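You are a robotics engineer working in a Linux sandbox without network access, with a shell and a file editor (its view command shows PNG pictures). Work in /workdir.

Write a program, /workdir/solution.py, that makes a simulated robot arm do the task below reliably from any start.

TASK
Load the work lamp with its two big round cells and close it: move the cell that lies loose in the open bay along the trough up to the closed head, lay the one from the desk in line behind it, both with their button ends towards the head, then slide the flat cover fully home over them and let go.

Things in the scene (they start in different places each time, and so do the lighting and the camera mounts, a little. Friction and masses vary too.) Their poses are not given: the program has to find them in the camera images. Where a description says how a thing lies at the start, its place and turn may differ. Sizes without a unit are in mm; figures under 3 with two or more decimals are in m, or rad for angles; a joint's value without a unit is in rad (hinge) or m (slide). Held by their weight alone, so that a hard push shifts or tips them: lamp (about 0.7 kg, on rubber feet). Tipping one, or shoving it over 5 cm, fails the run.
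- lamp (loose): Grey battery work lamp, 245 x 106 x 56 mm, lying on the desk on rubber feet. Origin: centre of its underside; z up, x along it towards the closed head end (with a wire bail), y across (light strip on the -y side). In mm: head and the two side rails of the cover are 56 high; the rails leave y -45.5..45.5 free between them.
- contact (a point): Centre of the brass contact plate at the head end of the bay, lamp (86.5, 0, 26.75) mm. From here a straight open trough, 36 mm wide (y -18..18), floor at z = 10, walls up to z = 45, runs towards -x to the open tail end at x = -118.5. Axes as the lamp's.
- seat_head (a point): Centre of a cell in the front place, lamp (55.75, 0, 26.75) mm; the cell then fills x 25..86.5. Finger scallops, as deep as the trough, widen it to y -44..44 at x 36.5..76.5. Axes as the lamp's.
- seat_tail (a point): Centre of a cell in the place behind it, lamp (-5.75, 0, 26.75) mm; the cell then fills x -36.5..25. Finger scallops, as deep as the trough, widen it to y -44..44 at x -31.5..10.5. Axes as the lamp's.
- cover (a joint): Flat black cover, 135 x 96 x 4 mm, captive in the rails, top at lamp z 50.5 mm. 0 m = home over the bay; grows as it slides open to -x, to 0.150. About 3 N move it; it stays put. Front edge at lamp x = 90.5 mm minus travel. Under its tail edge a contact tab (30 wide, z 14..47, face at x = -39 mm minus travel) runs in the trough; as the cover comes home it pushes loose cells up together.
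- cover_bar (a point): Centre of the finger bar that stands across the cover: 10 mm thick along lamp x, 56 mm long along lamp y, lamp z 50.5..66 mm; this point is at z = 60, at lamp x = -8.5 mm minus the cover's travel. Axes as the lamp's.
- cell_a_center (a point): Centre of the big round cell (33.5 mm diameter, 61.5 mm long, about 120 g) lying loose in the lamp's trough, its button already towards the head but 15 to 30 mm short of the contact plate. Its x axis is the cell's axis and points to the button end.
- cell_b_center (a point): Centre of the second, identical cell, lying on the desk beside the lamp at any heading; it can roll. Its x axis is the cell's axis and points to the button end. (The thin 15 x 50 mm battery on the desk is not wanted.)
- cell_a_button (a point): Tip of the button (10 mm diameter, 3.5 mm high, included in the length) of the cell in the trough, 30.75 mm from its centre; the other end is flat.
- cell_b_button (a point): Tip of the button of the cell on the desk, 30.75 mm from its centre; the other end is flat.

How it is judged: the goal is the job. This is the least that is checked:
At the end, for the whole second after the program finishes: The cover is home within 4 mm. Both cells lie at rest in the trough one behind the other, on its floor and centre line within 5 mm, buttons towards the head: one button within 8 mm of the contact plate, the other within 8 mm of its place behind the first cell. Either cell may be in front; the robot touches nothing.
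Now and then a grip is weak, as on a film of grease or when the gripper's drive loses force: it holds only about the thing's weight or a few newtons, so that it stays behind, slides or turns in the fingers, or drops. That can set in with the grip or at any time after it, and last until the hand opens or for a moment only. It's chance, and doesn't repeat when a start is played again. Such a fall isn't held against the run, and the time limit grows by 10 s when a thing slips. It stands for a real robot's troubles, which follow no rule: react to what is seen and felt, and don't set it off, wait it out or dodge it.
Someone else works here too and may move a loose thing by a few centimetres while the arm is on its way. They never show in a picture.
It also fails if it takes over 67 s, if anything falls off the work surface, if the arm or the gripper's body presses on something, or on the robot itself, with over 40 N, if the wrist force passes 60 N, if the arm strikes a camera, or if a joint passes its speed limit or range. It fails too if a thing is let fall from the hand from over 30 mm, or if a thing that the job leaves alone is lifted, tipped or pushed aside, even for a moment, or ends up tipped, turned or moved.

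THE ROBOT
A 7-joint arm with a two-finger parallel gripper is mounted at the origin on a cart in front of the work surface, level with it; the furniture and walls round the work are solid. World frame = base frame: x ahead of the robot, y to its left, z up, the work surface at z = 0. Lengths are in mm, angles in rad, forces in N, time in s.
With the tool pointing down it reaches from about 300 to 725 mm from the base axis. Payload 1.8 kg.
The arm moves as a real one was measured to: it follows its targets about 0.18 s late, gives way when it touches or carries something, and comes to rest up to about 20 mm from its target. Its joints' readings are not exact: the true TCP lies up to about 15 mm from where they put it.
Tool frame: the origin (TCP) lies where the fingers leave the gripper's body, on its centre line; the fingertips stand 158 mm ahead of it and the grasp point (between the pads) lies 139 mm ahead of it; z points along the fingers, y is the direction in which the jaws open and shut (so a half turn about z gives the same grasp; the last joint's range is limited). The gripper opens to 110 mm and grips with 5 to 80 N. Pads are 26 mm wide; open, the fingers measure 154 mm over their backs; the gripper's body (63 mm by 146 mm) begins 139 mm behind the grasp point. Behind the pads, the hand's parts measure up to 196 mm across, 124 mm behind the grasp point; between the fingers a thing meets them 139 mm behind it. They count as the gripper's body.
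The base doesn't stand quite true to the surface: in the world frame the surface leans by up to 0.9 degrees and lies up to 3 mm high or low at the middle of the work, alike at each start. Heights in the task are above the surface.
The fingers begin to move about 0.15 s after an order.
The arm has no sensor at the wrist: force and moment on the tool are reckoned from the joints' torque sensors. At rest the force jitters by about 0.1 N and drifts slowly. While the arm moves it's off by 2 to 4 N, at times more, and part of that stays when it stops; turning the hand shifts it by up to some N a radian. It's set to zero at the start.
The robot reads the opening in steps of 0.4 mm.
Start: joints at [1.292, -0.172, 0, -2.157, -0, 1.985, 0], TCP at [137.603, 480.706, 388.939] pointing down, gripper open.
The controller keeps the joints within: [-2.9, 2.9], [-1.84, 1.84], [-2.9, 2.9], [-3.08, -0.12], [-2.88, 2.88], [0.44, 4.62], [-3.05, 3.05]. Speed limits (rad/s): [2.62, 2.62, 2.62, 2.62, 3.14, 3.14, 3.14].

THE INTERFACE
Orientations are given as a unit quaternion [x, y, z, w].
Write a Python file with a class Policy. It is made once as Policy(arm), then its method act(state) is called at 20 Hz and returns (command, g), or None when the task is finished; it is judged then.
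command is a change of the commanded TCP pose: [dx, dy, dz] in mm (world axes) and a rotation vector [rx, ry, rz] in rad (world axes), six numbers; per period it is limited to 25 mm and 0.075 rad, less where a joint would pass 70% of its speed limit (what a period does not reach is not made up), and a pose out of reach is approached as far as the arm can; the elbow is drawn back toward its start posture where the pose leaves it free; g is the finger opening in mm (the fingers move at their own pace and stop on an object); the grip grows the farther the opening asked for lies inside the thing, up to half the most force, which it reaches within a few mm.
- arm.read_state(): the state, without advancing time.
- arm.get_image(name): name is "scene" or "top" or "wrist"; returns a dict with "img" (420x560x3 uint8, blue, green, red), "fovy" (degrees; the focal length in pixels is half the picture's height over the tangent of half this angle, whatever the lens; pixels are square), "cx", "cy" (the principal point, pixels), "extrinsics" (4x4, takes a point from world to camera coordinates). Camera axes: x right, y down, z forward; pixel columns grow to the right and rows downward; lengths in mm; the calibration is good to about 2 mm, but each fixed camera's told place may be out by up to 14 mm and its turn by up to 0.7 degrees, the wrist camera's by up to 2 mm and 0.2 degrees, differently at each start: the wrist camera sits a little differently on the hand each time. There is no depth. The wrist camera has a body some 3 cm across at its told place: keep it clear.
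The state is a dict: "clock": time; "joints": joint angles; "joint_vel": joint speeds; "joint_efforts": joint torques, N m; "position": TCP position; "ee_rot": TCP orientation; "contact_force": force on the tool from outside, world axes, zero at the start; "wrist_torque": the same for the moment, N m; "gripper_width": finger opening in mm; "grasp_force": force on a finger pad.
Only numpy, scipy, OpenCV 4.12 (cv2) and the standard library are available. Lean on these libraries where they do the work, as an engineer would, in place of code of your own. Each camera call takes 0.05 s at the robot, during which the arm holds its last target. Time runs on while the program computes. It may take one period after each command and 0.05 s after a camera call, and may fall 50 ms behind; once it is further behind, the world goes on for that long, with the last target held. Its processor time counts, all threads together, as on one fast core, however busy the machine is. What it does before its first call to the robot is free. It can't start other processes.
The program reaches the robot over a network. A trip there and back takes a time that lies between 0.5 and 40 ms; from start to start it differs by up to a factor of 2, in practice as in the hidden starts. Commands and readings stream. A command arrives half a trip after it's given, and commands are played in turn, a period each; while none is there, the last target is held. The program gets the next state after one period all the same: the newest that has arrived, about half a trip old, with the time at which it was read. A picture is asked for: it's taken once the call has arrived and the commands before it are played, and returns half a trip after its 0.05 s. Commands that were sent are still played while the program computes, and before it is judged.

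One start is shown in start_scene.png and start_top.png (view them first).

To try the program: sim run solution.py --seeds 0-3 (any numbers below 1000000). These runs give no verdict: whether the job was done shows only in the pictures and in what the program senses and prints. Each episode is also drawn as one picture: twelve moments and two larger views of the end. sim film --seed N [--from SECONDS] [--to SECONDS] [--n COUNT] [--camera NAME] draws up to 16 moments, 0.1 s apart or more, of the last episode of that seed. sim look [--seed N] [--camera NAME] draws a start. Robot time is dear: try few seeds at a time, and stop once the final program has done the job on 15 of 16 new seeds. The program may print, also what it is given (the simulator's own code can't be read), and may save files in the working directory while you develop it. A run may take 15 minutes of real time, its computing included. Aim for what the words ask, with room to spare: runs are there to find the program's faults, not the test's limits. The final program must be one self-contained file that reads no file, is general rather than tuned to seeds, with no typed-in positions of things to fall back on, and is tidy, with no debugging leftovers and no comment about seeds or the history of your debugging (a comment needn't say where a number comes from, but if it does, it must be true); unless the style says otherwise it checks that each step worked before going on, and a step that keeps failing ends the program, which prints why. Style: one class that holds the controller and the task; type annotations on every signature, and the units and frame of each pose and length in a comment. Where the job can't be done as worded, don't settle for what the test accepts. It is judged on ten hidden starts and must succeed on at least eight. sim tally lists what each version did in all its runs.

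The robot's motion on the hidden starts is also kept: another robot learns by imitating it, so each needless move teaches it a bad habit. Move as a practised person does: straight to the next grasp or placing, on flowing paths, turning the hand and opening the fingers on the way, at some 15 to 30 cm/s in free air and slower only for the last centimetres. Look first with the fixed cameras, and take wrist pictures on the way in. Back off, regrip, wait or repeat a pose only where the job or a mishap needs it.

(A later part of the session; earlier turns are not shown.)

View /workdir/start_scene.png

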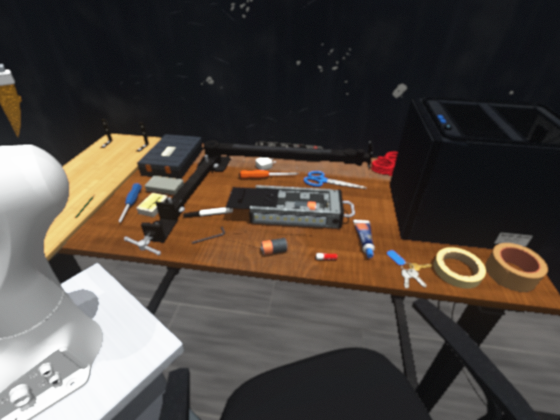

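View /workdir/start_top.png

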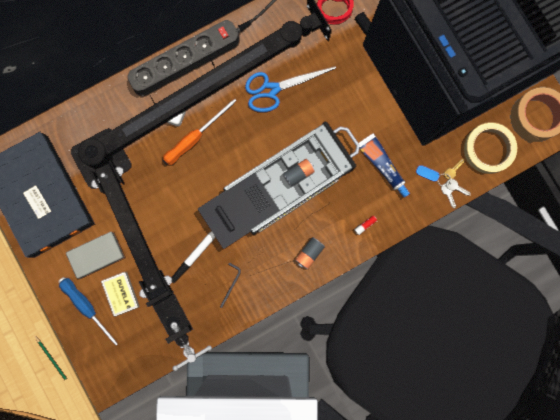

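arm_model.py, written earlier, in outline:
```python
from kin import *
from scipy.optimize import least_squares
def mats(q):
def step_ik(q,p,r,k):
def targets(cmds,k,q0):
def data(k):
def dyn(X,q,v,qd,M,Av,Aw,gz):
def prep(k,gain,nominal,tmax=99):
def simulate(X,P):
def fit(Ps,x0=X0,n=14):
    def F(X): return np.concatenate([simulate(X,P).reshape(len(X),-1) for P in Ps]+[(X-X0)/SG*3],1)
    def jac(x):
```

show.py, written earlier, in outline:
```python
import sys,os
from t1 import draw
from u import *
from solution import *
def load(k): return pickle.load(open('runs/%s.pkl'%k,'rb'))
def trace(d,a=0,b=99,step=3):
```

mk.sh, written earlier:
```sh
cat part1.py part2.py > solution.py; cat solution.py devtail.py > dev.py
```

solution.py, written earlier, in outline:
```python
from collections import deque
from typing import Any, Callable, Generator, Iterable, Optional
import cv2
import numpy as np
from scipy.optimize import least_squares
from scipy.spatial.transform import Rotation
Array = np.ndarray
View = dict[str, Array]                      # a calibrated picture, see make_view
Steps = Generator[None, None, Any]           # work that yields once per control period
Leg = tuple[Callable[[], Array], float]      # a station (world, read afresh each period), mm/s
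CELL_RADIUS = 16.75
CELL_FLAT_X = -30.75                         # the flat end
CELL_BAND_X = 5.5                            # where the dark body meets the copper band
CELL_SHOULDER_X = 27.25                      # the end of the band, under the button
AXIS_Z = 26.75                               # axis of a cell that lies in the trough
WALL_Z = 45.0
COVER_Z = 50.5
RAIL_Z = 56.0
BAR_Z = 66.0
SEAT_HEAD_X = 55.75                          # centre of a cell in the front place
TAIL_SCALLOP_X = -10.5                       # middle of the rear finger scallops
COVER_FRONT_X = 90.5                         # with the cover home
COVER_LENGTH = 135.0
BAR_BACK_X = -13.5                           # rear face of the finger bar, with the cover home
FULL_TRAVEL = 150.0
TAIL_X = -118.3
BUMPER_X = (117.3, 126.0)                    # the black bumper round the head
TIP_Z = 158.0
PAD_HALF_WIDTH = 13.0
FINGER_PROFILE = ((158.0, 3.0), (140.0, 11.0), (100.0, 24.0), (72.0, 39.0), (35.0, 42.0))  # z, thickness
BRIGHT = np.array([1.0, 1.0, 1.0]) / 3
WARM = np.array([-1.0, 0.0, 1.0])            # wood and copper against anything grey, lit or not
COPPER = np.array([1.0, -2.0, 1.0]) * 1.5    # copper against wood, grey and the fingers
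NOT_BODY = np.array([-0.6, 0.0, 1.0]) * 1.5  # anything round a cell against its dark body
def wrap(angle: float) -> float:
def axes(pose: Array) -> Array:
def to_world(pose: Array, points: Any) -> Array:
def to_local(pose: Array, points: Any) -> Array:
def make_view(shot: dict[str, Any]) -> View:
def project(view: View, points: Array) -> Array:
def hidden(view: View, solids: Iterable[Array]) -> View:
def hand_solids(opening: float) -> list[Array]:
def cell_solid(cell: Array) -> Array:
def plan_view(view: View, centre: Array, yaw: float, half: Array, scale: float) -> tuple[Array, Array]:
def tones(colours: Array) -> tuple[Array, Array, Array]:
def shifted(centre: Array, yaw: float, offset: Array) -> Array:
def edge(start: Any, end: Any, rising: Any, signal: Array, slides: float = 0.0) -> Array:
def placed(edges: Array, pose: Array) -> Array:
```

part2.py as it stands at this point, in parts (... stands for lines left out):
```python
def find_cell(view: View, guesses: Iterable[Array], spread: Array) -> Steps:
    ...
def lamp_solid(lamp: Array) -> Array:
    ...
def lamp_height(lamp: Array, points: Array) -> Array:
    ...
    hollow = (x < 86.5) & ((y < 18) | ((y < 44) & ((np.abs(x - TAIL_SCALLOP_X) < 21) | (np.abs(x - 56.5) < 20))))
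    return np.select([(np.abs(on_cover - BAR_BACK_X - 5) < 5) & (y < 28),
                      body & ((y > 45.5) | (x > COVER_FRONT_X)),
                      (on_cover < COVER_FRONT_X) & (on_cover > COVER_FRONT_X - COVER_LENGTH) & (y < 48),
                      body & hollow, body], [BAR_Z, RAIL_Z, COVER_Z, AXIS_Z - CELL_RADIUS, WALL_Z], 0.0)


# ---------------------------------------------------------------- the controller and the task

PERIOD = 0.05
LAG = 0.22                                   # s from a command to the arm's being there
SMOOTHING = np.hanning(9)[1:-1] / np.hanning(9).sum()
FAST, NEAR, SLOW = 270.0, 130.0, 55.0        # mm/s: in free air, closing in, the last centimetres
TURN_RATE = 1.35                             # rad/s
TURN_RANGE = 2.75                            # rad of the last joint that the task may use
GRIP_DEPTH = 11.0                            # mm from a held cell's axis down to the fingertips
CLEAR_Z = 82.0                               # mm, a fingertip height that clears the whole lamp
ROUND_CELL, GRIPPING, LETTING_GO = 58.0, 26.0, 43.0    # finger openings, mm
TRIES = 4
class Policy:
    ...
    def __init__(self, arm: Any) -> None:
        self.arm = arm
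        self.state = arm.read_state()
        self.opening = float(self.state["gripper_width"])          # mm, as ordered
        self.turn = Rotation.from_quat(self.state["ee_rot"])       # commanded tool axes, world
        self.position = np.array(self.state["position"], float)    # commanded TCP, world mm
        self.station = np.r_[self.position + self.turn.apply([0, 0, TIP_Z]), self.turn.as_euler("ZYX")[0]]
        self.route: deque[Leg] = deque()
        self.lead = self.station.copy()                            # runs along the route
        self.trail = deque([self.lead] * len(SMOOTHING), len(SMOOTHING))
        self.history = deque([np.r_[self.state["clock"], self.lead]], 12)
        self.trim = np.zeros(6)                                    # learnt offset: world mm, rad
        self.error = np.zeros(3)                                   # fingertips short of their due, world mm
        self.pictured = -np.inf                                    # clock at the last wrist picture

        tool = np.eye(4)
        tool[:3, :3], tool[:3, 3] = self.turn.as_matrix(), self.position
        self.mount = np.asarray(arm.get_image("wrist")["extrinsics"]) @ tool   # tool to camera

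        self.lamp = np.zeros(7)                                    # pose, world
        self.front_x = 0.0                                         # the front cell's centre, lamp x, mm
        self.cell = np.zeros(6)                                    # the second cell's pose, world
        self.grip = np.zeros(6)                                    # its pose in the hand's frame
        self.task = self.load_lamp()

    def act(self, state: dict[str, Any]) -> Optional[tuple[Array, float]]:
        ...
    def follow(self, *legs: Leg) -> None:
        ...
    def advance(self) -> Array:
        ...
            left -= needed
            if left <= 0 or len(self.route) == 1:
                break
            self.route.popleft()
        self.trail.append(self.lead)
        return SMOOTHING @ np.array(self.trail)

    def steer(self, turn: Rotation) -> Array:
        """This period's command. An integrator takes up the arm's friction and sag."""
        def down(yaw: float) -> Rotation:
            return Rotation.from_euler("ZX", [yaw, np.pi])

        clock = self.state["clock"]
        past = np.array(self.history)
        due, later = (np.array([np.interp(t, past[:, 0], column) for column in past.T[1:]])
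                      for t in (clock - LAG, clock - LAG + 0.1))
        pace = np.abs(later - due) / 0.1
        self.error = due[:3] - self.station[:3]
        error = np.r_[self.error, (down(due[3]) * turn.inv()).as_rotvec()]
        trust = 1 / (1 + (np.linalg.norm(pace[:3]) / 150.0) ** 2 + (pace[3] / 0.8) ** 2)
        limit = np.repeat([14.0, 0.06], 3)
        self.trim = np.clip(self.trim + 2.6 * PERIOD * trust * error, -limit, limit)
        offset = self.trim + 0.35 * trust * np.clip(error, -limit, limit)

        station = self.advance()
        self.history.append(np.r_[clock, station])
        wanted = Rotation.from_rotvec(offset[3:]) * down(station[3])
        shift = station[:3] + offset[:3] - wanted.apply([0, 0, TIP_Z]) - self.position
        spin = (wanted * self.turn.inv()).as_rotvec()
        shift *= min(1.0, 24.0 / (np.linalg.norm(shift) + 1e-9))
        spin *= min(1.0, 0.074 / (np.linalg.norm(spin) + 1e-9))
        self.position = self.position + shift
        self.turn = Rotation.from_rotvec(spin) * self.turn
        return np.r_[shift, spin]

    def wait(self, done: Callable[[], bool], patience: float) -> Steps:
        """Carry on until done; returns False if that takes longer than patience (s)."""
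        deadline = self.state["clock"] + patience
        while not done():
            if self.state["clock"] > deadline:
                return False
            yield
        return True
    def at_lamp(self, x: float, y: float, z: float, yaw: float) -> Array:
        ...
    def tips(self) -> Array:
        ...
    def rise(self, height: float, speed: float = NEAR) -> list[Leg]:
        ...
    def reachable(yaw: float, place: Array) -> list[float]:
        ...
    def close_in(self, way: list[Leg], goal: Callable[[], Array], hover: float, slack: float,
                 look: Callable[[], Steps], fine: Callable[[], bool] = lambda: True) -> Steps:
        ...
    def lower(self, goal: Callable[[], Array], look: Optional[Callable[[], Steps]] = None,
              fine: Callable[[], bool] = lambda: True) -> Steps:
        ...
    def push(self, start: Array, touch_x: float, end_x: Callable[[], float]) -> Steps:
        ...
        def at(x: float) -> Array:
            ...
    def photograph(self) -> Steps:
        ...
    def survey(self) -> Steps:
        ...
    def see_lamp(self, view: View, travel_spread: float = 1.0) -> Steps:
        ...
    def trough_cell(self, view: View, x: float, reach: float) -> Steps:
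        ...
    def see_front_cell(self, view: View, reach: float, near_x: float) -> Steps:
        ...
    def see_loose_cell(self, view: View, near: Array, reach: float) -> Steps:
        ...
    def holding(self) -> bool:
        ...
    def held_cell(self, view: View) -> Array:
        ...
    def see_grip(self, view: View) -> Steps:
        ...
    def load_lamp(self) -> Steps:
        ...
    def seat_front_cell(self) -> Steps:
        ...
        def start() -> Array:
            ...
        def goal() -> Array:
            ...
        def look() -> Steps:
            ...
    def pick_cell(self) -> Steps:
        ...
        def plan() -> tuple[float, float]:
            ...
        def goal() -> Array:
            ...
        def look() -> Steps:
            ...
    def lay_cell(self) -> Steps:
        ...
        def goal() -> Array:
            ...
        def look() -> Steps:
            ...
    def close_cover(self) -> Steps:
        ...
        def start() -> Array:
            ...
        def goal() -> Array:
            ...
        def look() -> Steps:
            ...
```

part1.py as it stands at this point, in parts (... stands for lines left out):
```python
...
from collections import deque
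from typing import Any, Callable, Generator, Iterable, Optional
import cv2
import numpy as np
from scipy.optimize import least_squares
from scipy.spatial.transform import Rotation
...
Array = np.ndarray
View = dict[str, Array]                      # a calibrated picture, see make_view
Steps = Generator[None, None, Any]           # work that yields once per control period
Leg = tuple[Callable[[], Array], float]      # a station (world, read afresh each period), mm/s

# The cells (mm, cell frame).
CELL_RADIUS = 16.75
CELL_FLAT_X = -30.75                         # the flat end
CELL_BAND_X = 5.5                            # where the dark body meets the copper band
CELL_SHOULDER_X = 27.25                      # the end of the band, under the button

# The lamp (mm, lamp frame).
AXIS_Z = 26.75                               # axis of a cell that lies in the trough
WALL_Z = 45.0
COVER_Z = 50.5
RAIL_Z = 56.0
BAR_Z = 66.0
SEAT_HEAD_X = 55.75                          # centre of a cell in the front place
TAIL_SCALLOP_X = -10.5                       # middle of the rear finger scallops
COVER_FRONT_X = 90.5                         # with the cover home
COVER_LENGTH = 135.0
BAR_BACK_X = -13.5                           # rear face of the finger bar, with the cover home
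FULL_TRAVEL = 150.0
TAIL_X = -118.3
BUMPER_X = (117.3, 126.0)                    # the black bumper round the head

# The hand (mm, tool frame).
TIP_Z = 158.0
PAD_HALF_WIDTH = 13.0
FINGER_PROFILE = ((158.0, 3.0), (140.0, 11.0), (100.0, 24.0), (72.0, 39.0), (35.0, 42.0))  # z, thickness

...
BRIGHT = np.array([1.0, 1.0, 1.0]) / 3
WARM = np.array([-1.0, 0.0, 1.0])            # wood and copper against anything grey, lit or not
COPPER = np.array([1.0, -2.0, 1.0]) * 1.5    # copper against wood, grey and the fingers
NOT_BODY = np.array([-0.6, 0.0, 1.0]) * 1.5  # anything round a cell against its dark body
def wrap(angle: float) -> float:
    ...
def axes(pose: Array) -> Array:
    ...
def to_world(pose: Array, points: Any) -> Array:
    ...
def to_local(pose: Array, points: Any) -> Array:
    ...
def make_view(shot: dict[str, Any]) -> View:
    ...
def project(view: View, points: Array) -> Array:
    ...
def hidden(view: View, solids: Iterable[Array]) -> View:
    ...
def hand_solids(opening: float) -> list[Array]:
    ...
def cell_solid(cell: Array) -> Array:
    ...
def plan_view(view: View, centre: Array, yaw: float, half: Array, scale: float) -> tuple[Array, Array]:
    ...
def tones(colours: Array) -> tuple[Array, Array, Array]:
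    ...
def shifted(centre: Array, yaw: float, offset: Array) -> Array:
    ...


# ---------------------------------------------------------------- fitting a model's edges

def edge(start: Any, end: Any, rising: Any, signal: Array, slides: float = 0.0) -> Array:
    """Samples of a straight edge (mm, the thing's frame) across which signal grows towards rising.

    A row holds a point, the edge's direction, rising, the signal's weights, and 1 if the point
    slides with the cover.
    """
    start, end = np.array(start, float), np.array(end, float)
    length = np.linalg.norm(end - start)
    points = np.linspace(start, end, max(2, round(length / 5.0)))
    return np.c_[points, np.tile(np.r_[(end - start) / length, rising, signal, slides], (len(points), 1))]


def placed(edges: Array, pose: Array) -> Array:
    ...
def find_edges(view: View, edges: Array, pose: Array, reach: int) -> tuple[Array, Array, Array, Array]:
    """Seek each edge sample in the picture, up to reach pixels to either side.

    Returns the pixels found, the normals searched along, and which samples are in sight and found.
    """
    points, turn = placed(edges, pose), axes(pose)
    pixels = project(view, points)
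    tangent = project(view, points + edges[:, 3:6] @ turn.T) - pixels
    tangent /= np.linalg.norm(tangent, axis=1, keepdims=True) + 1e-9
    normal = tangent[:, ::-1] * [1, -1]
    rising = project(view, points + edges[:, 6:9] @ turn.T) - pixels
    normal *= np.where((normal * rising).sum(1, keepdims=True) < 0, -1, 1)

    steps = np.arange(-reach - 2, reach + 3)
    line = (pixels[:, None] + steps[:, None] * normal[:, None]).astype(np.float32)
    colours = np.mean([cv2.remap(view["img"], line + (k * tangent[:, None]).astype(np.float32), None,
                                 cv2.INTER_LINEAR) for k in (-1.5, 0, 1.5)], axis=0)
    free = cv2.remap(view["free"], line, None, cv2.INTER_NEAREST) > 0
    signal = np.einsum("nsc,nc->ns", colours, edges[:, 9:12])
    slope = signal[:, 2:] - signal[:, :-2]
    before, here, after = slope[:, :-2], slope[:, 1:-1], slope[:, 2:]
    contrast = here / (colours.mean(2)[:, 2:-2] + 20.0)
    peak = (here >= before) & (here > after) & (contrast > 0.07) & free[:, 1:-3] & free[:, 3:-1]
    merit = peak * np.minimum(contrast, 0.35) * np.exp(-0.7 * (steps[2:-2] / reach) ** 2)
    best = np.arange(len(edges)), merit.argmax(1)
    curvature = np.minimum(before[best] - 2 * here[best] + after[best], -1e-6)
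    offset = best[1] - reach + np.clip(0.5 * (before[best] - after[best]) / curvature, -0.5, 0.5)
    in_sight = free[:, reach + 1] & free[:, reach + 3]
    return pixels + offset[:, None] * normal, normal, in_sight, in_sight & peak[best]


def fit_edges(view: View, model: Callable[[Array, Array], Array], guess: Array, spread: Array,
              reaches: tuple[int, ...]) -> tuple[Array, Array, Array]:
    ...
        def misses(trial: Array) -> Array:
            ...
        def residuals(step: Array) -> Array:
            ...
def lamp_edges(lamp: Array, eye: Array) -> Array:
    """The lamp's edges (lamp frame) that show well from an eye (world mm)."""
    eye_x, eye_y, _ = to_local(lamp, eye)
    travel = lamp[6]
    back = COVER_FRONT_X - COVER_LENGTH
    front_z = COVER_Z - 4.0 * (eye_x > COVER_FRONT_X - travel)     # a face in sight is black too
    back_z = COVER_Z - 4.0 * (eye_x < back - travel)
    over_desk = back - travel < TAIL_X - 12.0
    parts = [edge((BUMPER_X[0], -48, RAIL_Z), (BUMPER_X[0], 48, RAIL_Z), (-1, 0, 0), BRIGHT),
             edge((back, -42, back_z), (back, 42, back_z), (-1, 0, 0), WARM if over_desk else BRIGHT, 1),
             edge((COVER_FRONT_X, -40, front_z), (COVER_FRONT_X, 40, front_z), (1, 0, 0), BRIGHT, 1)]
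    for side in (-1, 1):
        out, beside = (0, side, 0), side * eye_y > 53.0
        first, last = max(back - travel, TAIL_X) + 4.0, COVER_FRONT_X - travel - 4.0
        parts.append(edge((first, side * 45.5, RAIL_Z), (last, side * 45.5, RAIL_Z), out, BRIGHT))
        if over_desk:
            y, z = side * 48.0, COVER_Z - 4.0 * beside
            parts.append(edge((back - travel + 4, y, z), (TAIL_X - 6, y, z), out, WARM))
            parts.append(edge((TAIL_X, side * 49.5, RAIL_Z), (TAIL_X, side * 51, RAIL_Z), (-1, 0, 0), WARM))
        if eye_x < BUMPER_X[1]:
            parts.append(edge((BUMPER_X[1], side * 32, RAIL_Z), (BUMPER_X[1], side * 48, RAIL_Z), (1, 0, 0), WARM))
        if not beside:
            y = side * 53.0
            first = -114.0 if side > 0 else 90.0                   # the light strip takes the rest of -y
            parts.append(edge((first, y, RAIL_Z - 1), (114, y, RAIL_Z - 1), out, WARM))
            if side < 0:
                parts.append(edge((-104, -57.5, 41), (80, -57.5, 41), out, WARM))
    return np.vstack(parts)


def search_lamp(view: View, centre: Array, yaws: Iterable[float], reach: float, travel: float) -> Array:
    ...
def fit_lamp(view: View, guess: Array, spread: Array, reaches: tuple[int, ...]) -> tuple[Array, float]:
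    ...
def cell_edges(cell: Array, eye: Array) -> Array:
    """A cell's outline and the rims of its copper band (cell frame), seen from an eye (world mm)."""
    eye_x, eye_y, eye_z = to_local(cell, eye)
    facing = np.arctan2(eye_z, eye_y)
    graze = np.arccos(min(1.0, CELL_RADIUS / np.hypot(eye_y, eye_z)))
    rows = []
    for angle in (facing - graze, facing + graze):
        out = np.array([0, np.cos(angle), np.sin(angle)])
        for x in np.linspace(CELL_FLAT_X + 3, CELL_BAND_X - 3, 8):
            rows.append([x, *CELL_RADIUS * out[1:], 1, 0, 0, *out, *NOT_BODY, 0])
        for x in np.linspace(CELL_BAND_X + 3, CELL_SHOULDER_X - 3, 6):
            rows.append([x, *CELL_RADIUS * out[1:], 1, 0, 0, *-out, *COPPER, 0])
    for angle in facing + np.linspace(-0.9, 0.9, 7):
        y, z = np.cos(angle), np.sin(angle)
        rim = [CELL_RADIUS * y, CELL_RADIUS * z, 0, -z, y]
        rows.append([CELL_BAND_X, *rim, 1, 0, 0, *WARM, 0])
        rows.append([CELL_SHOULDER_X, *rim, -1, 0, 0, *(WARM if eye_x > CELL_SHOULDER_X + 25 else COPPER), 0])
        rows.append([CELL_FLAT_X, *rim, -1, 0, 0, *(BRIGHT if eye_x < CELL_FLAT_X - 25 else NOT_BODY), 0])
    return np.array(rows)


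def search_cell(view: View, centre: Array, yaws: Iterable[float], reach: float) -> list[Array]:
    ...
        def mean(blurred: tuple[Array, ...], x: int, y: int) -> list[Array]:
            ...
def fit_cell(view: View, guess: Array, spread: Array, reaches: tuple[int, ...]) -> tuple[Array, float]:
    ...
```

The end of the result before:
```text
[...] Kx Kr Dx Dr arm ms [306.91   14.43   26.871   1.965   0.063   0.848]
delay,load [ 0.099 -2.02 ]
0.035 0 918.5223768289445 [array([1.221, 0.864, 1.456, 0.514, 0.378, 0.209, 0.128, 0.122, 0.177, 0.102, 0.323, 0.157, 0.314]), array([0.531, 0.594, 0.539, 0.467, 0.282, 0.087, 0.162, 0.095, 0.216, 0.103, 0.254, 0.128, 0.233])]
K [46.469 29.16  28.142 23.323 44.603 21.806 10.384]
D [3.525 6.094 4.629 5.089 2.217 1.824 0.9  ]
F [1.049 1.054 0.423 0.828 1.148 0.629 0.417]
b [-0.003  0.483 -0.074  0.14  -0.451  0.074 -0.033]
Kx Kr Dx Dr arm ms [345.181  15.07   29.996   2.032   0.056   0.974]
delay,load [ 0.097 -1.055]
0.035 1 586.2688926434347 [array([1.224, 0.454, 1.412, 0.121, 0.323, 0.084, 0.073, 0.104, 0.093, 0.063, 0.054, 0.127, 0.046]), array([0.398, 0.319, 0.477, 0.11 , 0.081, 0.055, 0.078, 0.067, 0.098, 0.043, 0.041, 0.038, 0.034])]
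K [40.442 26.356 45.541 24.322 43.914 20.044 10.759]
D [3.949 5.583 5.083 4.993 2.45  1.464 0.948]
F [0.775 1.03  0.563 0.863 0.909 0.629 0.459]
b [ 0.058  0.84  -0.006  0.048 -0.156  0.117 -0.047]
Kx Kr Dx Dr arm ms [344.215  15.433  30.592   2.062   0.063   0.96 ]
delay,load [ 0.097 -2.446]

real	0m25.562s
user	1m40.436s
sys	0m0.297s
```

```bash
cd /workdir; python3 - <<'E'
s=open('part2.py').read()
a=s.index("# ---------------------------------------------------------------- the controller");b=s.index("FAST, NEAR")
s=s[:a]+'''# ---------------------------------------------------------------- the arm

# Its links (modified Denavit-Hartenberg: a and d in m, alpha in rad) and their rough masses (kg).
LINKS = ((0, 0.333, 0), (0, 0, -np.pi / 2), (0, 0.316, np.pi / 2), (0.0825, 0, np.pi / 2),
         (-0.0825, 0.384, -np.pi / 2), (0, 0, np.pi / 2), (0.088, 0.107, np.pi / 2))
LINK_MASSES = np.array([0.0, 0.0, 3.0, 3.5, 1.5, 1.5, 2.2])

# How it follows its target, as fitted to recorded motion: a spring and a damper at each joint and
# at the flange, and dry friction in the joints (SI units).
JOINT_SPRING = np.array([40.0, 27.0, 46.0, 24.0, 42.0, 20.0, 10.5])
JOINT_DAMPER = np.array([4.0, 5.6, 5.0, 5.0, 2.5, 1.5, 0.95])
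JOINT_FRICTION = np.array([0.78, 1.03, 0.56, 0.86, 0.85, 0.63, 0.45])
FLANGE_SPRING = np.repeat([345.0, 15.4], 3)
FLANGE_DAMPER = np.repeat([31.0, 2.05], 3)
SI = np.repeat([1e-3, 1.0], 3)               # from mm and rad


def arm_model(joints: Array, tips: Array) -> tuple[Array, Array, Array, Array]:
    """The Jacobian at the fingertips (world mm) and the joints' stiffness, damping and inertia, in SI units."""
    frame, frames = np.eye(4), []
    for (a, d, alpha), angle in zip(LINKS, joints):
        c, s, ca, sa = np.cos(angle), np.sin(angle), np.cos(alpha), np.sin(alpha)
        frame = frame @ [[c, -s, 0, a], [s * ca, c * ca, -sa, -d * sa], [s * sa, c * sa, ca, d * ca], [0, 0, 0, 1]]
        frames.append(frame)
    spins, origins = np.array(frames)[:, :3, 2], np.array(frames)[:, :3, 3]
    levers = np.cross(spins, origins[:, None] - origins) * np.tri(7)[..., None]     # link, joint, xyz
    flange = np.c_[levers[-1], spins]
    return (np.c_[np.cross(spins, tips / 1000 - origins), spins].T,
            np.diag(JOINT_SPRING) + flange * FLANGE_SPRING @ flange.T,
            np.diag(JOINT_DAMPER) + flange * FLANGE_DAMPER @ flange.T,
            0.06 * np.eye(7) + np.einsum("l,lix,ljx->ij", LINK_MASSES, levers, levers))


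def down(yaw: float) -> Rotation:
    """The tool's axes (world) with the fingers pointing down and tool x at a yaw."""
    return Rotation.from_euler("ZX", [yaw, np.pi])


# ---------------------------------------------------------------- the controller and the task

PERIOD = 0.05
LAG = 0.145                                  # s from a command to the arm's being there
TUNE = dict(ki=1.5, kp=0.4, lam=5.0, v0=0.015, fr=0.9, m=1.0, lp=0.6)
SMOOTHING = np.hanning(9)[1:-1] / np.hanning(9).sum()
'''+s[b:]
a=s.index("    def steer(");b=s.index("        shift *= min")
s=s[:a]+'''    def steer(self, turn: Rotation) -> Array:
        """This period's command: the station, led by as much as the arm needs to keep up with it."""
        clock = self.state["clock"]
        self.smoothed.append(self.advance())
        before, station, after = self.smoothed
        self.history.append(np.r_[clock, station])
        past = np.array(self.history)
        due = np.array([np.interp(clock - LAG, past[:, 0], column) for column in past.T[1:]])
        self.error = due[:3] - self.station[:3]
        error = np.r_[self.error, (down(due[3]) * turn.inv()).as_rotvec()]
        velocity = np.insert(after - before, 3, [0, 0]) / (2 * PERIOD)
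        acceleration = np.insert(after - 2 * station + before, 3, [0, 0]) / PERIOD ** 2

        jacobian, stiffness, damping, inertia = arm_model(self.state["joints"], self.station[:3])
        inverse = np.linalg.pinv(jacobian)
        elbow = self.state["joint_vel"] - inverse @ jacobian @ self.state["joint_vel"]
        rates = inverse @ (SI * velocity) + elbow
        sense = np.clip((rates + TUNE["lam"] * inverse @ (SI * error)) / TUNE["v0"], -1, 1)
        self.sense += TUNE["lp"] * (sense - self.sense)
        torque = (TUNE["m"] * inertia @ inverse @ (SI * acceleration) + damping @ rates
                  + TUNE["fr"] * JOINT_FRICTION * self.sense + self.load @ jacobian[:3])

        trust = 1 / (1 + (np.linalg.norm(velocity[:3]) / 120.0) ** 2 + (velocity[5] / 0.8) ** 2)
        limit = np.repeat([10.0, 0.04], 3)
        self.trim = np.clip(self.trim + TUNE["ki"] * PERIOD * trust * error, -limit, limit)
        offset = jacobian @ np.linalg.solve(stiffness, torque) / SI + self.trim + TUNE["kp"] * np.clip(error, -limit, limit)

        wanted = Rotation.from_rotvec(offset[3:]) * down(station[3])
        shift = station[:3] + offset[:3] - wanted.apply([0, 0, TIP_Z]) - self.position
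        spin = (wanted * self.turn.inv()).as_rotvec()
'''+s[b:]
s=s.replace("        self.trim = np.zeros(6) ","        self.smoothed = deque([self.lead] * 3, 3)\n        self.sense = np.zeros(7)\n        self.load = np.zeros(3)\n        self.trim = np.zeros(6) ")
open('part2.py','w').write(s)
E
sh mk.sh
cat > sur.py <<'E'
from arm_model import *
import solution as S,sys
XF=np.load('x_0.035_1.npy')
class Arm:
    def __init__(s,fs=1,trip=.02,seed=0):
        rg=np.random.default_rng(seed);s.x=XF.copy();s.x[14:21]+=np.log(fs)+rg.normal(0,.1,7);s.trip=trip;s.t=0;s.q=s0['joints'].copy();s.v=np.zeros(7)
        T=fk(Q0)[0];s.p=T[:3,3];s.r=R.from_matrix(T[:3,:3]);s.tk=[-1.];s.ck=[Q0];s.H=[(0,s.q,s.v)];s.rg=rg;s.tips=[]
    def run(s,T):
        m=mats(s.q)
        for _ in range(int(round(T/DT))):
            tk=s.tk[-14:];ck=np.array(s.ck[-14:]);qd=np.array([np.interp(s.t-.057-s.trip,tk,c) for c in ck.T])
            q,v=dyn(s.x[None],s.q[None],s.v[None],qd[None],*m);s.q,s.v=q[0],v[0];s.t+=DT
    def read_state(s):
        T=fk(s.q)[0]
        return dict(clock=s.t,joints=s.q,joint_vel=s.v+s.rg.normal(0,.0015,7),position=T[:3,3],ee_rot=R.from_matrix(T[:3,:3]).as_quat(),gripper_width=110,contact_force=np.zeros(3))
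    def get_image(s,n): s.run(.05+s.trip);return dict(extrinsics=np.eye(4))
    def cmd(s,c):
        s.p=s.p+c[:3];s.r=R.from_rotvec(c[3:])*s.r;q=step_ik(s.ck[-1],s.p,s.r,.033);s.tk+=[s.t+1e-6,s.t+.05];s.ck+=[s.ck[-1],q];s.run(.05)
class P(S.Policy):
    def load_lamp(s):
        s.lamp=np.array([600,-40,0,-1.2,0,0,140.]);s.rec=[];y=-1.2;F,N,SL=S.FAST,S.NEAR,S.SLOW
        def go(legs,hold,pic=True):
            s.follow(*[((lambda p=p:np.r_[S.to_world(s.lamp,p[:3]),p[3]]),v) for p,v in legs]);last=s.state['clock'];n=0
            while n<hold:
                g=s.route[-1][0]();n+=len(s.route)==1 and np.allclose(g,s.lead)
                if pic and len(s.route)<=2 and np.linalg.norm(g[:3]-s.station[:3])<120 and s.state['clock']>last+.45: last=s.state['clock'];s.arm.get_image('w')
                s.rec.append(np.r_[s.state['clock'],S.to_local(s.lamp,s.station[:3]),S.to_local(s.lamp,g[:3]),s.error@S.axes(s.lamp),hold]);yield
        yield from go([((-70,-40,140,y),F),((-10,0,100,y),F),((-10,0,65,y),N)],5)
        yield from go([((-10,0,39,y),90),((-10,0,27,y),SL)],8)
        yield from go([((14,0,27,y),SL)],8,0)
        yield from go([((8,0,40,y),N),((6,0,82,y),N),((40,-140,80,.6),F),((40,-140,45,.6),N)],5)
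        yield from go([((40,-140,18,.6),90),((40,-140,6,.6),SL)],18)
        yield from go([((40,-140,50,.6),N),((27,-105,84,-.1),F),((-10,0,88,y),F),((-10,0,53,y),N)],5)
        yield from go([((-10,0,28,y),90),((-10,0,16,y),SL)],16)
        yield from go([((-10,0,82,y),N),((-175,0,110,y),F),((-175,0,75,y),N)],5)
        yield from go([((-175,0,55,y),SL)],8)
        yield from go([((-40,0,55,y),N),((-26,0,55,y),40)],12,0)
def run(fs,trip,seed):
    a=Arm(fs,trip,seed);p=P(a);C=[]
    while True:
        c=p.act(a.read_state())
        if c is None:break
        a.cmd(c[0]);C.append(c[0])
    return np.array(p.rec),np.array(C)
def score(o):
    S.TUNE.update({k:v for k,v in o.items() if k!='lag'});S.LAG=o.get('lag',.145);out=[]
    for a in ((1,.04,0),(.75,.01,1),(1.25,.02,2)):
        r,C=run(*a);m=r[:,10]>5;near=m&(np.abs(r[:,3]-r[:,6])<25)&(np.abs(r[:,1]-r[:,4])<8)
        out+=[np.sqrt((r[near,7:9]**2).mean()),np.abs(r[near,8]).max(),(r[near,6]-r[near,3]).max(),np.abs(np.diff(C[:,:3],axis=0)).mean()]
    return np.array(out)
if __name__=='__main__':
    from multiprocessing import Pool
    base=dict(S.TUNE,lag=.145);base.update(eval(sys.argv[1]));os_=[base]+[{**base,k:v} for k,vs in eval(sys.argv[2]).items() for v in vs]
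    for o,s in zip(os_,Pool(4).map(score,os_,1)):print({k:v for k,v in o.items() if v!=base[k]},s.round(2),s.reshape(3,4).mean(0).round(2))
E
OPENBLAS_NUM_THREADS=1 python3 sur.py "{}" "dict(ki=(.7,2.5),kp=(0,.8),lam=(2,10),v0=(.007,.03),fr=(.75,1.),m=(0,.6),lp=(.35,1),lag=(.1,.12,.17))"
```

```text
{} [0.82 1.5  0.87 0.67 0.76 1.85 0.68 0.69 0.87 2.52 1.11 0.62] [0.82 1.96 0.89 0.66]
{'ki': 0.7} [0.81 1.28 1.54 0.68 0.75 1.58 1.44 0.69 0.96 2.28 1.64 0.63] [0.84 1.71 1.54 0.67]
{'ki': 2.5} [0.95 2.3  1.04 0.68 0.76 2.23 0.52 0.71 0.89 2.9  0.77 0.63] [0.87 2.48 0.78 0.67]
{'kp': 0} [0.69 1.9  0.59 0.63 0.67 1.31 0.25 0.67 1.12 3.53 0.88 0.59] [0.83 2.25 0.57 0.63]
{'kp': 0.8} [1.81 2.76 1.89 0.79 1.22 3.31 2.28 0.83 1.31 2.92 2.53 0.75] [1.45 3.   2.23 0.79]
{'lam': 2} [0.89 1.65 1.17 0.63 0.77 1.57 0.92 0.63 0.92 2.23 1.43 0.61] [0.86 1.82 1.17 0.62]
{'lam': 10} [0.82 1.86 1.13 0.78 1.05 2.08 0.94 0.9  0.97 3.28 0.91 0.69] [0.95 2.41 0.99 0.79]
{'v0': 0.007} [0.84 1.53 0.85 0.73 0.97 2.07 0.8  0.79 0.91 2.72 0.72 0.66] [0.91 2.11 0.79 0.73]
{'v0': 0.03} [0.81 1.6  0.89 0.62 0.76 1.59 1.18 0.64 0.87 2.11 1.31 0.6 ] [0.81 1.77 1.13 0.62]
{'fr': 0.75} [0.75 1.17 0.94 0.61 0.59 1.45 0.63 0.61 0.94 2.22 0.98 0.58] [0.76 1.61 0.85 0.6 ]
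{'fr': 1.0} [0.88 2.01 0.88 0.71 0.93 2.55 0.56 0.77 0.88 2.69 1.31 0.65] [0.9  2.42 0.92 0.71]
{'m': 0} [1.64 3.27 5.66 0.79 1.73 3.32 4.3  0.84 1.79 3.4  3.72 0.72] [1.72 3.33 4.56 0.79]
{'m': 0.6} [1.   1.94 2.47 0.63 1.08 2.33 1.51 0.65 1.11 3.04 1.27 0.56] [1.06 2.44 1.75 0.61]
{'lp': 0.35} [0.78 1.64 0.87 0.57 0.71 1.76 0.65 0.56 0.89 2.34 1.17 0.54] [0.79 1.91 0.9  0.55]
{'lp': 1} [0.84 1.93 0.91 0.86 0.78 2.01 0.54 0.88 0.9  2.51 1.11 0.78] [0.84 2.15 0.85 0.84]
{'lag': 0.1} [1.32 1.79 2.84 0.67 1.03 1.48 1.64 0.67 1.2  2.92 1.75 0.64] [1.19 2.06 2.08 0.66]
{'lag': 0.12} [1.04 1.29 1.87 0.66 0.82 1.65 0.78 0.66 1.02 2.53 1.13 0.64] [0.96 1.82 1.26 0.65]
{'lag': 0.17} [0.77 1.41 1.49 0.68 0.97 1.99 0.5  0.74 0.99 2.81 0.52 0.66] [0.91 2.07 0.84 0.69]
```

```bash
cd /workdir; OPENBLAS_NUM_THREADS=1 python3 sur.py "dict(kp=.2,fr=.8,lp=.45,v0=.02,lag=.15)" "dict(ki=(1,2.2),kp=(0,.35),lam=(3,8),v0=(.012,.03),fr=(.7,.9),m=(.85,1.15),lag=(.135,.165))"
```

```text
{} [0.64 2.   0.63 0.55 0.6  1.51 0.6  0.55 1.03 3.6  1.08 0.53] [0.75 2.37 0.77 0.54]
{'ki': 1} [0.61 1.89 0.95 0.54 0.57 1.64 0.7  0.55 1.16 3.51 1.23 0.53] [0.78 2.35 0.96 0.54]
{'ki': 2.2} [0.74 1.88 0.8  0.55 0.68 1.64 0.66 0.55 0.89 2.89 1.21 0.53] [0.77 2.14 0.89 0.54]
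{'kp': 0} [0.69 2.48 0.65 0.53 0.72 1.98 0.27 0.54 1.2  3.97 1.25 0.52] [0.87 2.81 0.72 0.53]
{'kp': 0.35} [0.73 1.77 1.07 0.56 0.64 1.51 0.76 0.56 0.94 2.14 1.09 0.54] [0.77 1.81 0.97 0.56]
{'lam': 3} [0.65 2.01 0.86 0.53 0.63 1.63 0.63 0.53 1.05 3.37 1.04 0.52] [0.77 2.34 0.84 0.53]
{'lam': 8} [0.66 1.81 0.66 0.58 0.71 1.73 0.71 0.6  1.04 3.64 1.09 0.55] [0.8  2.39 0.82 0.58]
{'v0': 0.012} [0.62 2.12 0.55 0.57 0.56 1.63 0.59 0.56 1.01 3.57 1.05 0.53] [0.73 2.44 0.73 0.55]
{'v0': 0.03} [0.66 1.96 0.56 0.53 0.63 1.74 0.61 0.54 1.03 3.59 1.07 0.52] [0.77 2.43 0.75 0.53]
{'fr': 0.7} [0.75 2.18 0.59 0.53 0.63 1.82 0.77 0.52 1.08 2.97 1.12 0.51] [0.82 2.32 0.83 0.52]
{'fr': 0.9} [0.68 2.43 0.57 0.57 0.7  1.21 0.35 0.58 0.95 3.42 1.09 0.54] [0.78 2.36 0.67 0.56]
{'m': 0.85} [0.65 2.06 0.79 0.51 0.63 1.45 0.53 0.51 1.   3.16 0.72 0.49] [0.76 2.23 0.68 0.5 ]
{'m': 1.15} [0.9  2.65 1.36 0.59 0.71 1.34 0.83 0.6  1.24 2.99 1.27 0.58] [0.95 2.33 1.15 0.59]
{'lag': 0.135} [0.74 1.87 0.88 0.54 0.59 1.64 0.48 0.53 1.06 3.75 0.98 0.53] [0.79 2.42 0.78 0.54]
{'lag': 0.165} [0.75 2.83 0.96 0.55 0.75 1.52 0.48 0.57 1.09 3.47 0.91 0.53] [0.86 2.61 0.78 0.55]
```

```bash
cd /workdir; cat > cal.py <<'E'
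from show import *
import collections
def resid(v,model,pose,acc):
    e=model(pose,v['camera'][:3,3]);px,n,vis,f=find_edges(v,e,pose,3);P=placed(e,pose);p=project(v,P)
    sc=((project(v,P+e[:,6:9]@axes(pose).T)-p)*n).sum(1);r=((px-p)*n).sum(1)/sc
    for row,rr,vv,ff in zip(e,r,vis,f):
        if not vv: continue
        al=abs(row[3])>.5
        if model is lamp_edges: k=('y=%.1f'%row[1] if al else 'x=%.1f'%row[0])+' z=%.1f'%row[2]+' rise%+d'%row[6:8].sum()+' w%.1f'%row[9]
        else: k=('side '+('band in' if row[0]>CELL_BAND_X else 'body out') if al else 'x=%.1f rise%+d w%.1f'%(row[0],row[6],row[9]))
        acc[k].append(rr if ff else np.nan)
A=collections.defaultdict(list);B=collections.defaultdict(list)
for k in sys.argv[1:]:
  d=load(k)
  for p in d['pics']:
    if p['name']!='wrist':continue
    v=make_view(p['shot'])
    for n,g,sp,r,q,fr in p['fits']:
        v['free']=np.unpackbits(fr).reshape(420,560)
        if q>.6: resid(v,*((lamp_edges,r,A) if n=='fit_lamp' else (cell_edges,r,B)))
for D in (A,B):
    for k in sorted(D):
        a=np.array(D[k]);print(k.ljust(36),len(a),'found %.2f'%np.isfinite(a).mean(),np.nanpercentile(a,[25,50,75]).round(2))
E
python3 cal.py 089332; python3 -c "
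from show import *
d=load('089332');P=[p for p in d['pics'] if p['name']=='wrist']
z=lambda p,a,b,c,d,k:cv2.resize(p['shot']['img'][a:b,c:d],None,fx=k,fy=k,interpolation=cv2.INTER_CUBIC)
cv2.imwrite('m.png',np.hstack([z(P[-1],10,330,170,380,4.5),z(P[-3],10,330,170,380,4.5)]))
print(P[-1]['shot']['img'][120,178:200,::-1].T,P[-1]['shot']['img'][120,355:375,::-1].T)
"
```

View /workdir/m.png

```text
x=-118.3 z=56.0 rise-1 w-1.0         18 found 0.44 [-2.39 -2.01 -1.63]
x=-44.5 z=50.5 rise-1 w-1.0          53 found 0.70 [-0.51 -0.23 -0.12]
x=117.3 z=56.0 rise-1 w0.3           335 found 1.00 [0.01 0.04 0.09]
x=126.0 z=56.0 rise+1 w-1.0          102 found 0.98 [0.74 0.82 0.93]
x=90.5 z=46.5 rise+1 w0.3            101 found 0.99 [-0.34 -0.09  0.46]
y=-45.5 z=56.0 rise-1 w0.3           53 found 1.00 [-0.25 -0.14 -0.02]
y=-48.0 z=46.5 rise-1 w-1.0          1 found 1.00 [-0.2 -0.2 -0.2]
y=-48.0 z=50.5 rise-1 w-1.0          37 found 0.95 [-0.22 -0.18 -0.14]
y=-53.0 z=55.0 rise-1 w-1.0          85 found 1.00 [-0.71 -0.41 -0.18]
y=-57.5 z=41.0 rise-1 w-1.0          370 found 0.99 [0.   0.12 0.28]
y=45.5 z=56.0 rise+1 w0.3            41 found 1.00 [-0.29 -0.25 -0.22]
y=48.0 z=50.5 rise+1 w-1.0           42 found 0.95 [-1.08 -0.5  -0.35]
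y=53.0 z=55.0 rise+1 w-1.0           518 found 1.00 [-0.1   0.07  0.21]
side band in                         224 found 1.00 [-0.05  0.01  0.1 ]
side body out                        237 found 0.95 [-0.51 -0.29 -0.17]
x=-30.8 rise-1 w-0.9                 132 found 0.75 [-0.92 -0.76 -0.32]
x=27.2 rise-1 w-1.0                  75 found 1.00 [0.07 0.14 0.48]
x=27.2 rise-1 w1.5                   84 found 1.00 [0.17 0.86 0.94]
x=5.5 rise+1 w-1.0                   141 found 1.00 [-0.03  0.05  0.23]
[[170 170 171 173 174 175 176 179 180 182 181 181 182 182 179 173 175 186 194 195 195 196]
 [114 115 115 117 118 118 118 122 121 123 121 122 121 122 122 133 161 188 200 200 200 202]
 [ 71  71  71  71  72  71  72  74  74  75  74  74  74  75  80 107 153 190 204 204 204 205]] [[ 96 101 103 102 104 103 102 104 103 100 112 135 142 118  93  84  85  86  87  85]
 [ 98 104 105 105 107 105 105 106 104 103 115 138 143 111  73  59  60  61  63  62]
 [ 99 105 106 106 108 107 106 107 106 105 116 137 138 101  59  42  42  42  44  43]]
```

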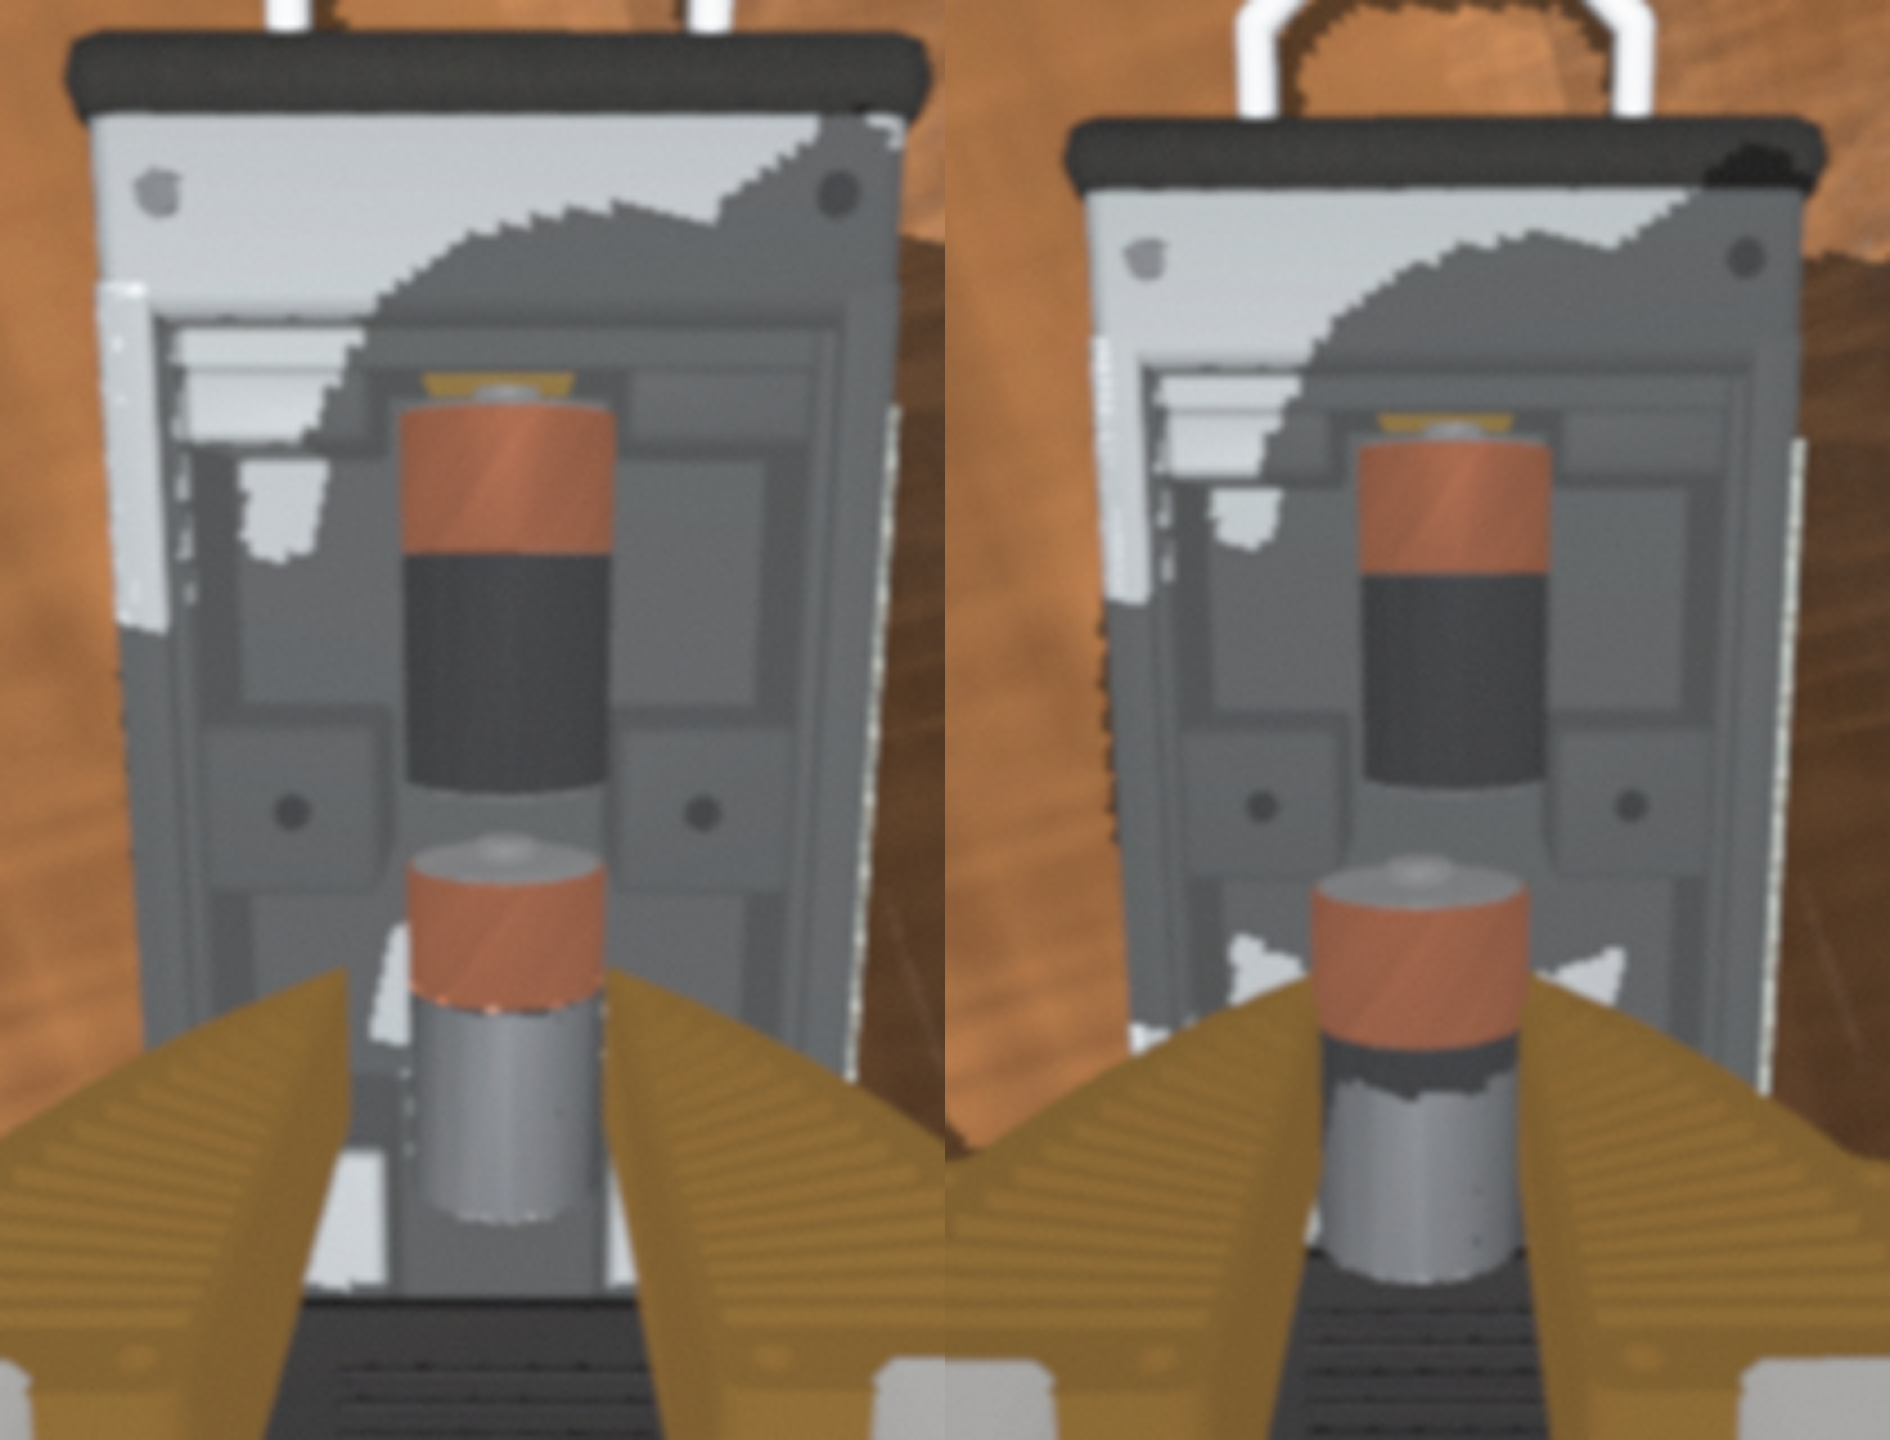

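```bash
cd /workdir; python3 - <<'E'
s=open('part1.py').read()
# edges of either polarity
s=s.replace('''    A row holds a point, the edge's direction, rising, the signal's weights, and 1 if the point
    slides with the cover.
''','''    A row holds a point, the edge's direction, rising, the signal's weights, 1 if the point
    slides with the cover, and 1 if the signal may just as well fall.
''')
s=s.replace("signal, slides], (len","signal, slides, 0], (len")
s=s.replace("    before, here, after = slope","    slope = np.where(edges[:, 13:] > 0, np.abs(slope), slope)\n    before, here, after = slope")
a=s.index("    for angle in (facing - graze");b=s.index("    return np.array(rows)")
s=s[:a]+'''    body_x, band_x, shoulder_x = CELL_RIMS_X
    for angle in (facing - graze, facing + graze):
        out = np.array([0, np.cos(angle), np.sin(angle)])
        for x in np.linspace(body_x + 3, band_x - 3, 8):
            rows.append([x, *CELL_BODY_RADIUS * out[1:], 1, 0, 0, *out, *NOT_BODY, 0, 1])
        for x in np.linspace(band_x + 3, shoulder_x - 3, 6):
            rows.append([x, *CELL_BAND_RADIUS * out[1:], 1, 0, 0, *-out, *COPPER, 0, 0])
    for angle in facing + np.linspace(-0.9, 0.9, 7):
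        y, z = np.cos(angle), np.sin(angle)
        rim = [CELL_RADIUS * y, CELL_RADIUS * z, 0, -z, y]
        rows.append([band_x, *rim, 1, 0, 0, *WARM, 0, 0])
        rows.append([shoulder_x, *rim, -1, 0, 0, *(WARM if eye_x > shoulder_x + 25 else COPPER), 0, 0])
        rows.append([body_x, *rim, -1, 0, 0, *(BRIGHT if eye_x < body_x - 25 else NOT_BODY), 0, 1])
'''+s[b:]
a=s.index("CELL_BAND_X = ");b=s.index("\n# The lamp (mm")
s=s[:a]+'''CELL_RIMS_X = (-30.3, 5.3, 26.8)             # as pictured: dark body, then copper band
CELL_BODY_RADIUS, CELL_BAND_RADIUS = 16.5, 16.75
'''+s[b:]
s=s.replace("TAIL_X = -118.3\nBUMPER_X = (117.3, 126.0)  ","TAIL_X = -117.8\nSIDE_Y = 52.8\nSTRIP_Y = -58.0\nBUMPER_X = (116.2, 125.8)  ")
s=s.replace("y = side * 53.0","y = side * SIDE_Y").replace("(-104, -57.5, 41), (80, -57.5, 41)","(-104, STRIP_Y, 41), (80, STRIP_Y, 41)")
open('part1.py','w').write(s)
s=open('part2.py').read()
s=s.replace("dict(ki=1.5, kp=0.4, lam=5.0, v0=0.015, fr=0.9, m=1.0, lp=0.6)","dict(ki=1.6, kp=0.3, lam=5.0, v0=0.02, fr=0.85, m=0.9, lp=0.45)").replace("LAG = 0.145","LAG = 0.15 ")
open('part2.py','w').write(s)
s=open('cal.py').read()
s=s.replace("CELL_BAND_X","CELL_RIMS_X[1]")
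s=s.replace("""        if q>.6: resid(v,*((lamp_edges,r,A) if n=='fit_lamp' else (cell_edges,r,B)))""","""        if q<.5: continue
        if n=='fit_lamp':
            r[4:6]=0;L,q=fit_lamp(v,r,np.array([5,5,6,.04,.008,.008,3]),(4,2,2));resid(v,lamp_edges,L,A);print('%.2f'%p['clock'],L,'%.2f'%q)
        else:
            z=to_local(L,r[:3])[2]
            if z>35:continue
            z=26.75 if z>21 else 16.75;r[:3]=to_world(L,[*to_local(L,r[:3])[:2],z])
            c,q=fit_cell(v,r,np.array([5,5,.1,.1,.005,.005]),(4,2,2));resid(v,cell_edges,c,B)
            c2,q2=fit_cell(v,r,np.array([5,5,10,.1,.005,.005]),(4,2,2));print('      cell',to_local(L,c[:3]),'%.2f'%q,to_local(L,c2[:3])[2].round(1))""")
open('cal.py','w').write(s)
E
sh mk.sh; python3 cal.py 089332
```

```text
2.88 [601.415   3.524   5.213   4.932  -0.024   0.    144.059] 0.83
      cell [40.785 -0.049 26.742] 0.88 22.0
      cell [40.544 -0.016 26.741] 0.88 22.7
3.33 [600.647   3.188   3.436   4.94   -0.007   0.001 145.118] 0.95
      cell [40.704  0.161 26.739] 0.98 21.8
      cell [40.667  0.164 26.739] 0.98 21.8
3.77 [600.563   4.241   3.336   4.938  -0.002  -0.001 143.624] 0.96
      cell [41.004 -0.185 26.736] 0.86 22.3
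      cell [40.991 -0.186 26.736] 0.86 22.2
4.21 [600.624   4.196   3.72    4.937  -0.002  -0.001 143.624] 1.00
      cell [41.114 -0.251 26.735] 0.86 21.9
      cell [41.087 -0.251 26.735] 0.86 21.9
4.71 [600.469   4.126   3.198   4.938  -0.001  -0.001 143.624] 1.00
      cell [40.903  0.02  26.737] 0.88 22.4
      cell [40.889  0.02  26.737] 0.88 22.4
6.50 [600.054   4.765   2.364   4.939  -0.001  -0.    143.624] 1.00
      cell [56.341 -1.363 26.741] 0.93 23.8
      cell [56.365 -1.362 26.741] 0.93 23.9
8.29 [598.653   0.689   1.519   4.937  -0.023  -0.005 145.398] 0.91
      cell [  57.327 -134.71    16.758] 0.62 15.5
      cell [  57.329 -134.715   16.758] 0.62 15.5
      cell [  57.331 -134.72    16.759] 0.62 15.5
8.74 [598.709   0.321   1.145   4.937  -0.019  -0.002 145.465] 0.84
      cell [  57.398 -134.777   16.748] 1.00 15.8
9.18 [599.024   0.747   0.681   4.942   0.002   0.001 146.259] 0.80
      cell [  57.068 -135.953   16.749] 0.94 16.3
      cell [  56.322 -135.705   16.749] 0.98 16.5
12.22 [599.005   1.99    2.442   4.939  -0.019  -0.004 145.331] 0.89
12.22 [599.005   1.99    2.442   4.939  -0.019  -0.004 145.331] 0.89
12.66 [600.155   3.269   3.13    4.935  -0.008  -0.005 144.178] 0.93
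13.11 [600.768   3.843   3.342   4.938  -0.001  -0.    144.178] 1.00
13.55 [600.694   4.301   2.705   4.939  -0.002  -0.001 144.178] 1.00
13.99 [600.838   4.692   3.707   4.937   0.     -0.002 144.178] 0.98
14.44 [600.747   4.466   3.249   4.939  -0.002  -0.001 144.178] 1.00
14.93 [600.657   4.368   2.862   4.939  -0.003   0.    144.178] 1.00
16.57 [600.553   4.82    2.433   4.939  -0.003  -0.    145.622] 0.94
      cell [-13.633  -1.627  26.742] 0.66 24.7
      cell [-13.66   -1.62   26.744] 0.66 24.7
x=-117.8 z=56.0 rise-1 w-1.0         18 found 0.94 [-1.44 -0.68 -0.05]
x=-44.5 z=50.5 rise-1 w-1.0          53 found 0.70 [-0.41 -0.23 -0.13]
x=116.2 z=56.0 rise-1 w0.3           335 found 1.00 [-0.04  0.    0.05]
x=125.8 z=56.0 rise+1 w-1.0          102 found 0.99 [-0.05 -0.    0.07]
x=90.5 z=46.5 rise+1 w0.3            101 found 0.99 [-0.67 -0.19  0.22]
y=-45.5 z=56.0 rise-1 w0.3           54 found 1.00 [-0.12 -0.03  0.02]
y=-48.0 z=46.5 rise-1 w-1.0          1 found 1.00 [-0.17 -0.17 -0.17]
y=-48.0 z=50.5 rise-1 w-1.0          38 found 0.95 [-0.12 -0.09 -0.06]
y=-52.8 z=55.0 rise-1 w-1.0          85 found 1.00 [-0.13  0.    0.21]
y=-58.0 z=41.0 rise-1 w-1.0          369 found 1.00 [-0.06  0.03  0.13]
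y=45.5 z=56.0 rise+1 w0.3            41 found 1.00 [-0.47 -0.39 -0.29]
y=48.0 z=50.5 rise+1 w-1.0           42 found 0.90 [-0.67 -0.5  -0.38]
y=52.8 z=55.0 rise+1 w-1.0           520 found 1.00 [-0.1   0.06  0.22]
side band in                         218 found 1.00 [0.06 0.13 0.21]
side body out                        259 found 0.92 [-0.32 -0.16 -0.01]
x=-30.3 rise-1 w-0.9                 104 found 0.92 [-0.57 -0.35 -0.1 ]
x=26.8 rise-1 w-1.0                  50 found 1.00 [0.06 0.16 0.29]
x=26.8 rise-1 w1.5                   84 found 1.00 [0.22 0.78 0.85]
x=5.3 rise+1 w-1.0                   120 found 1.00 [-0.04  0.08  0.56]
```

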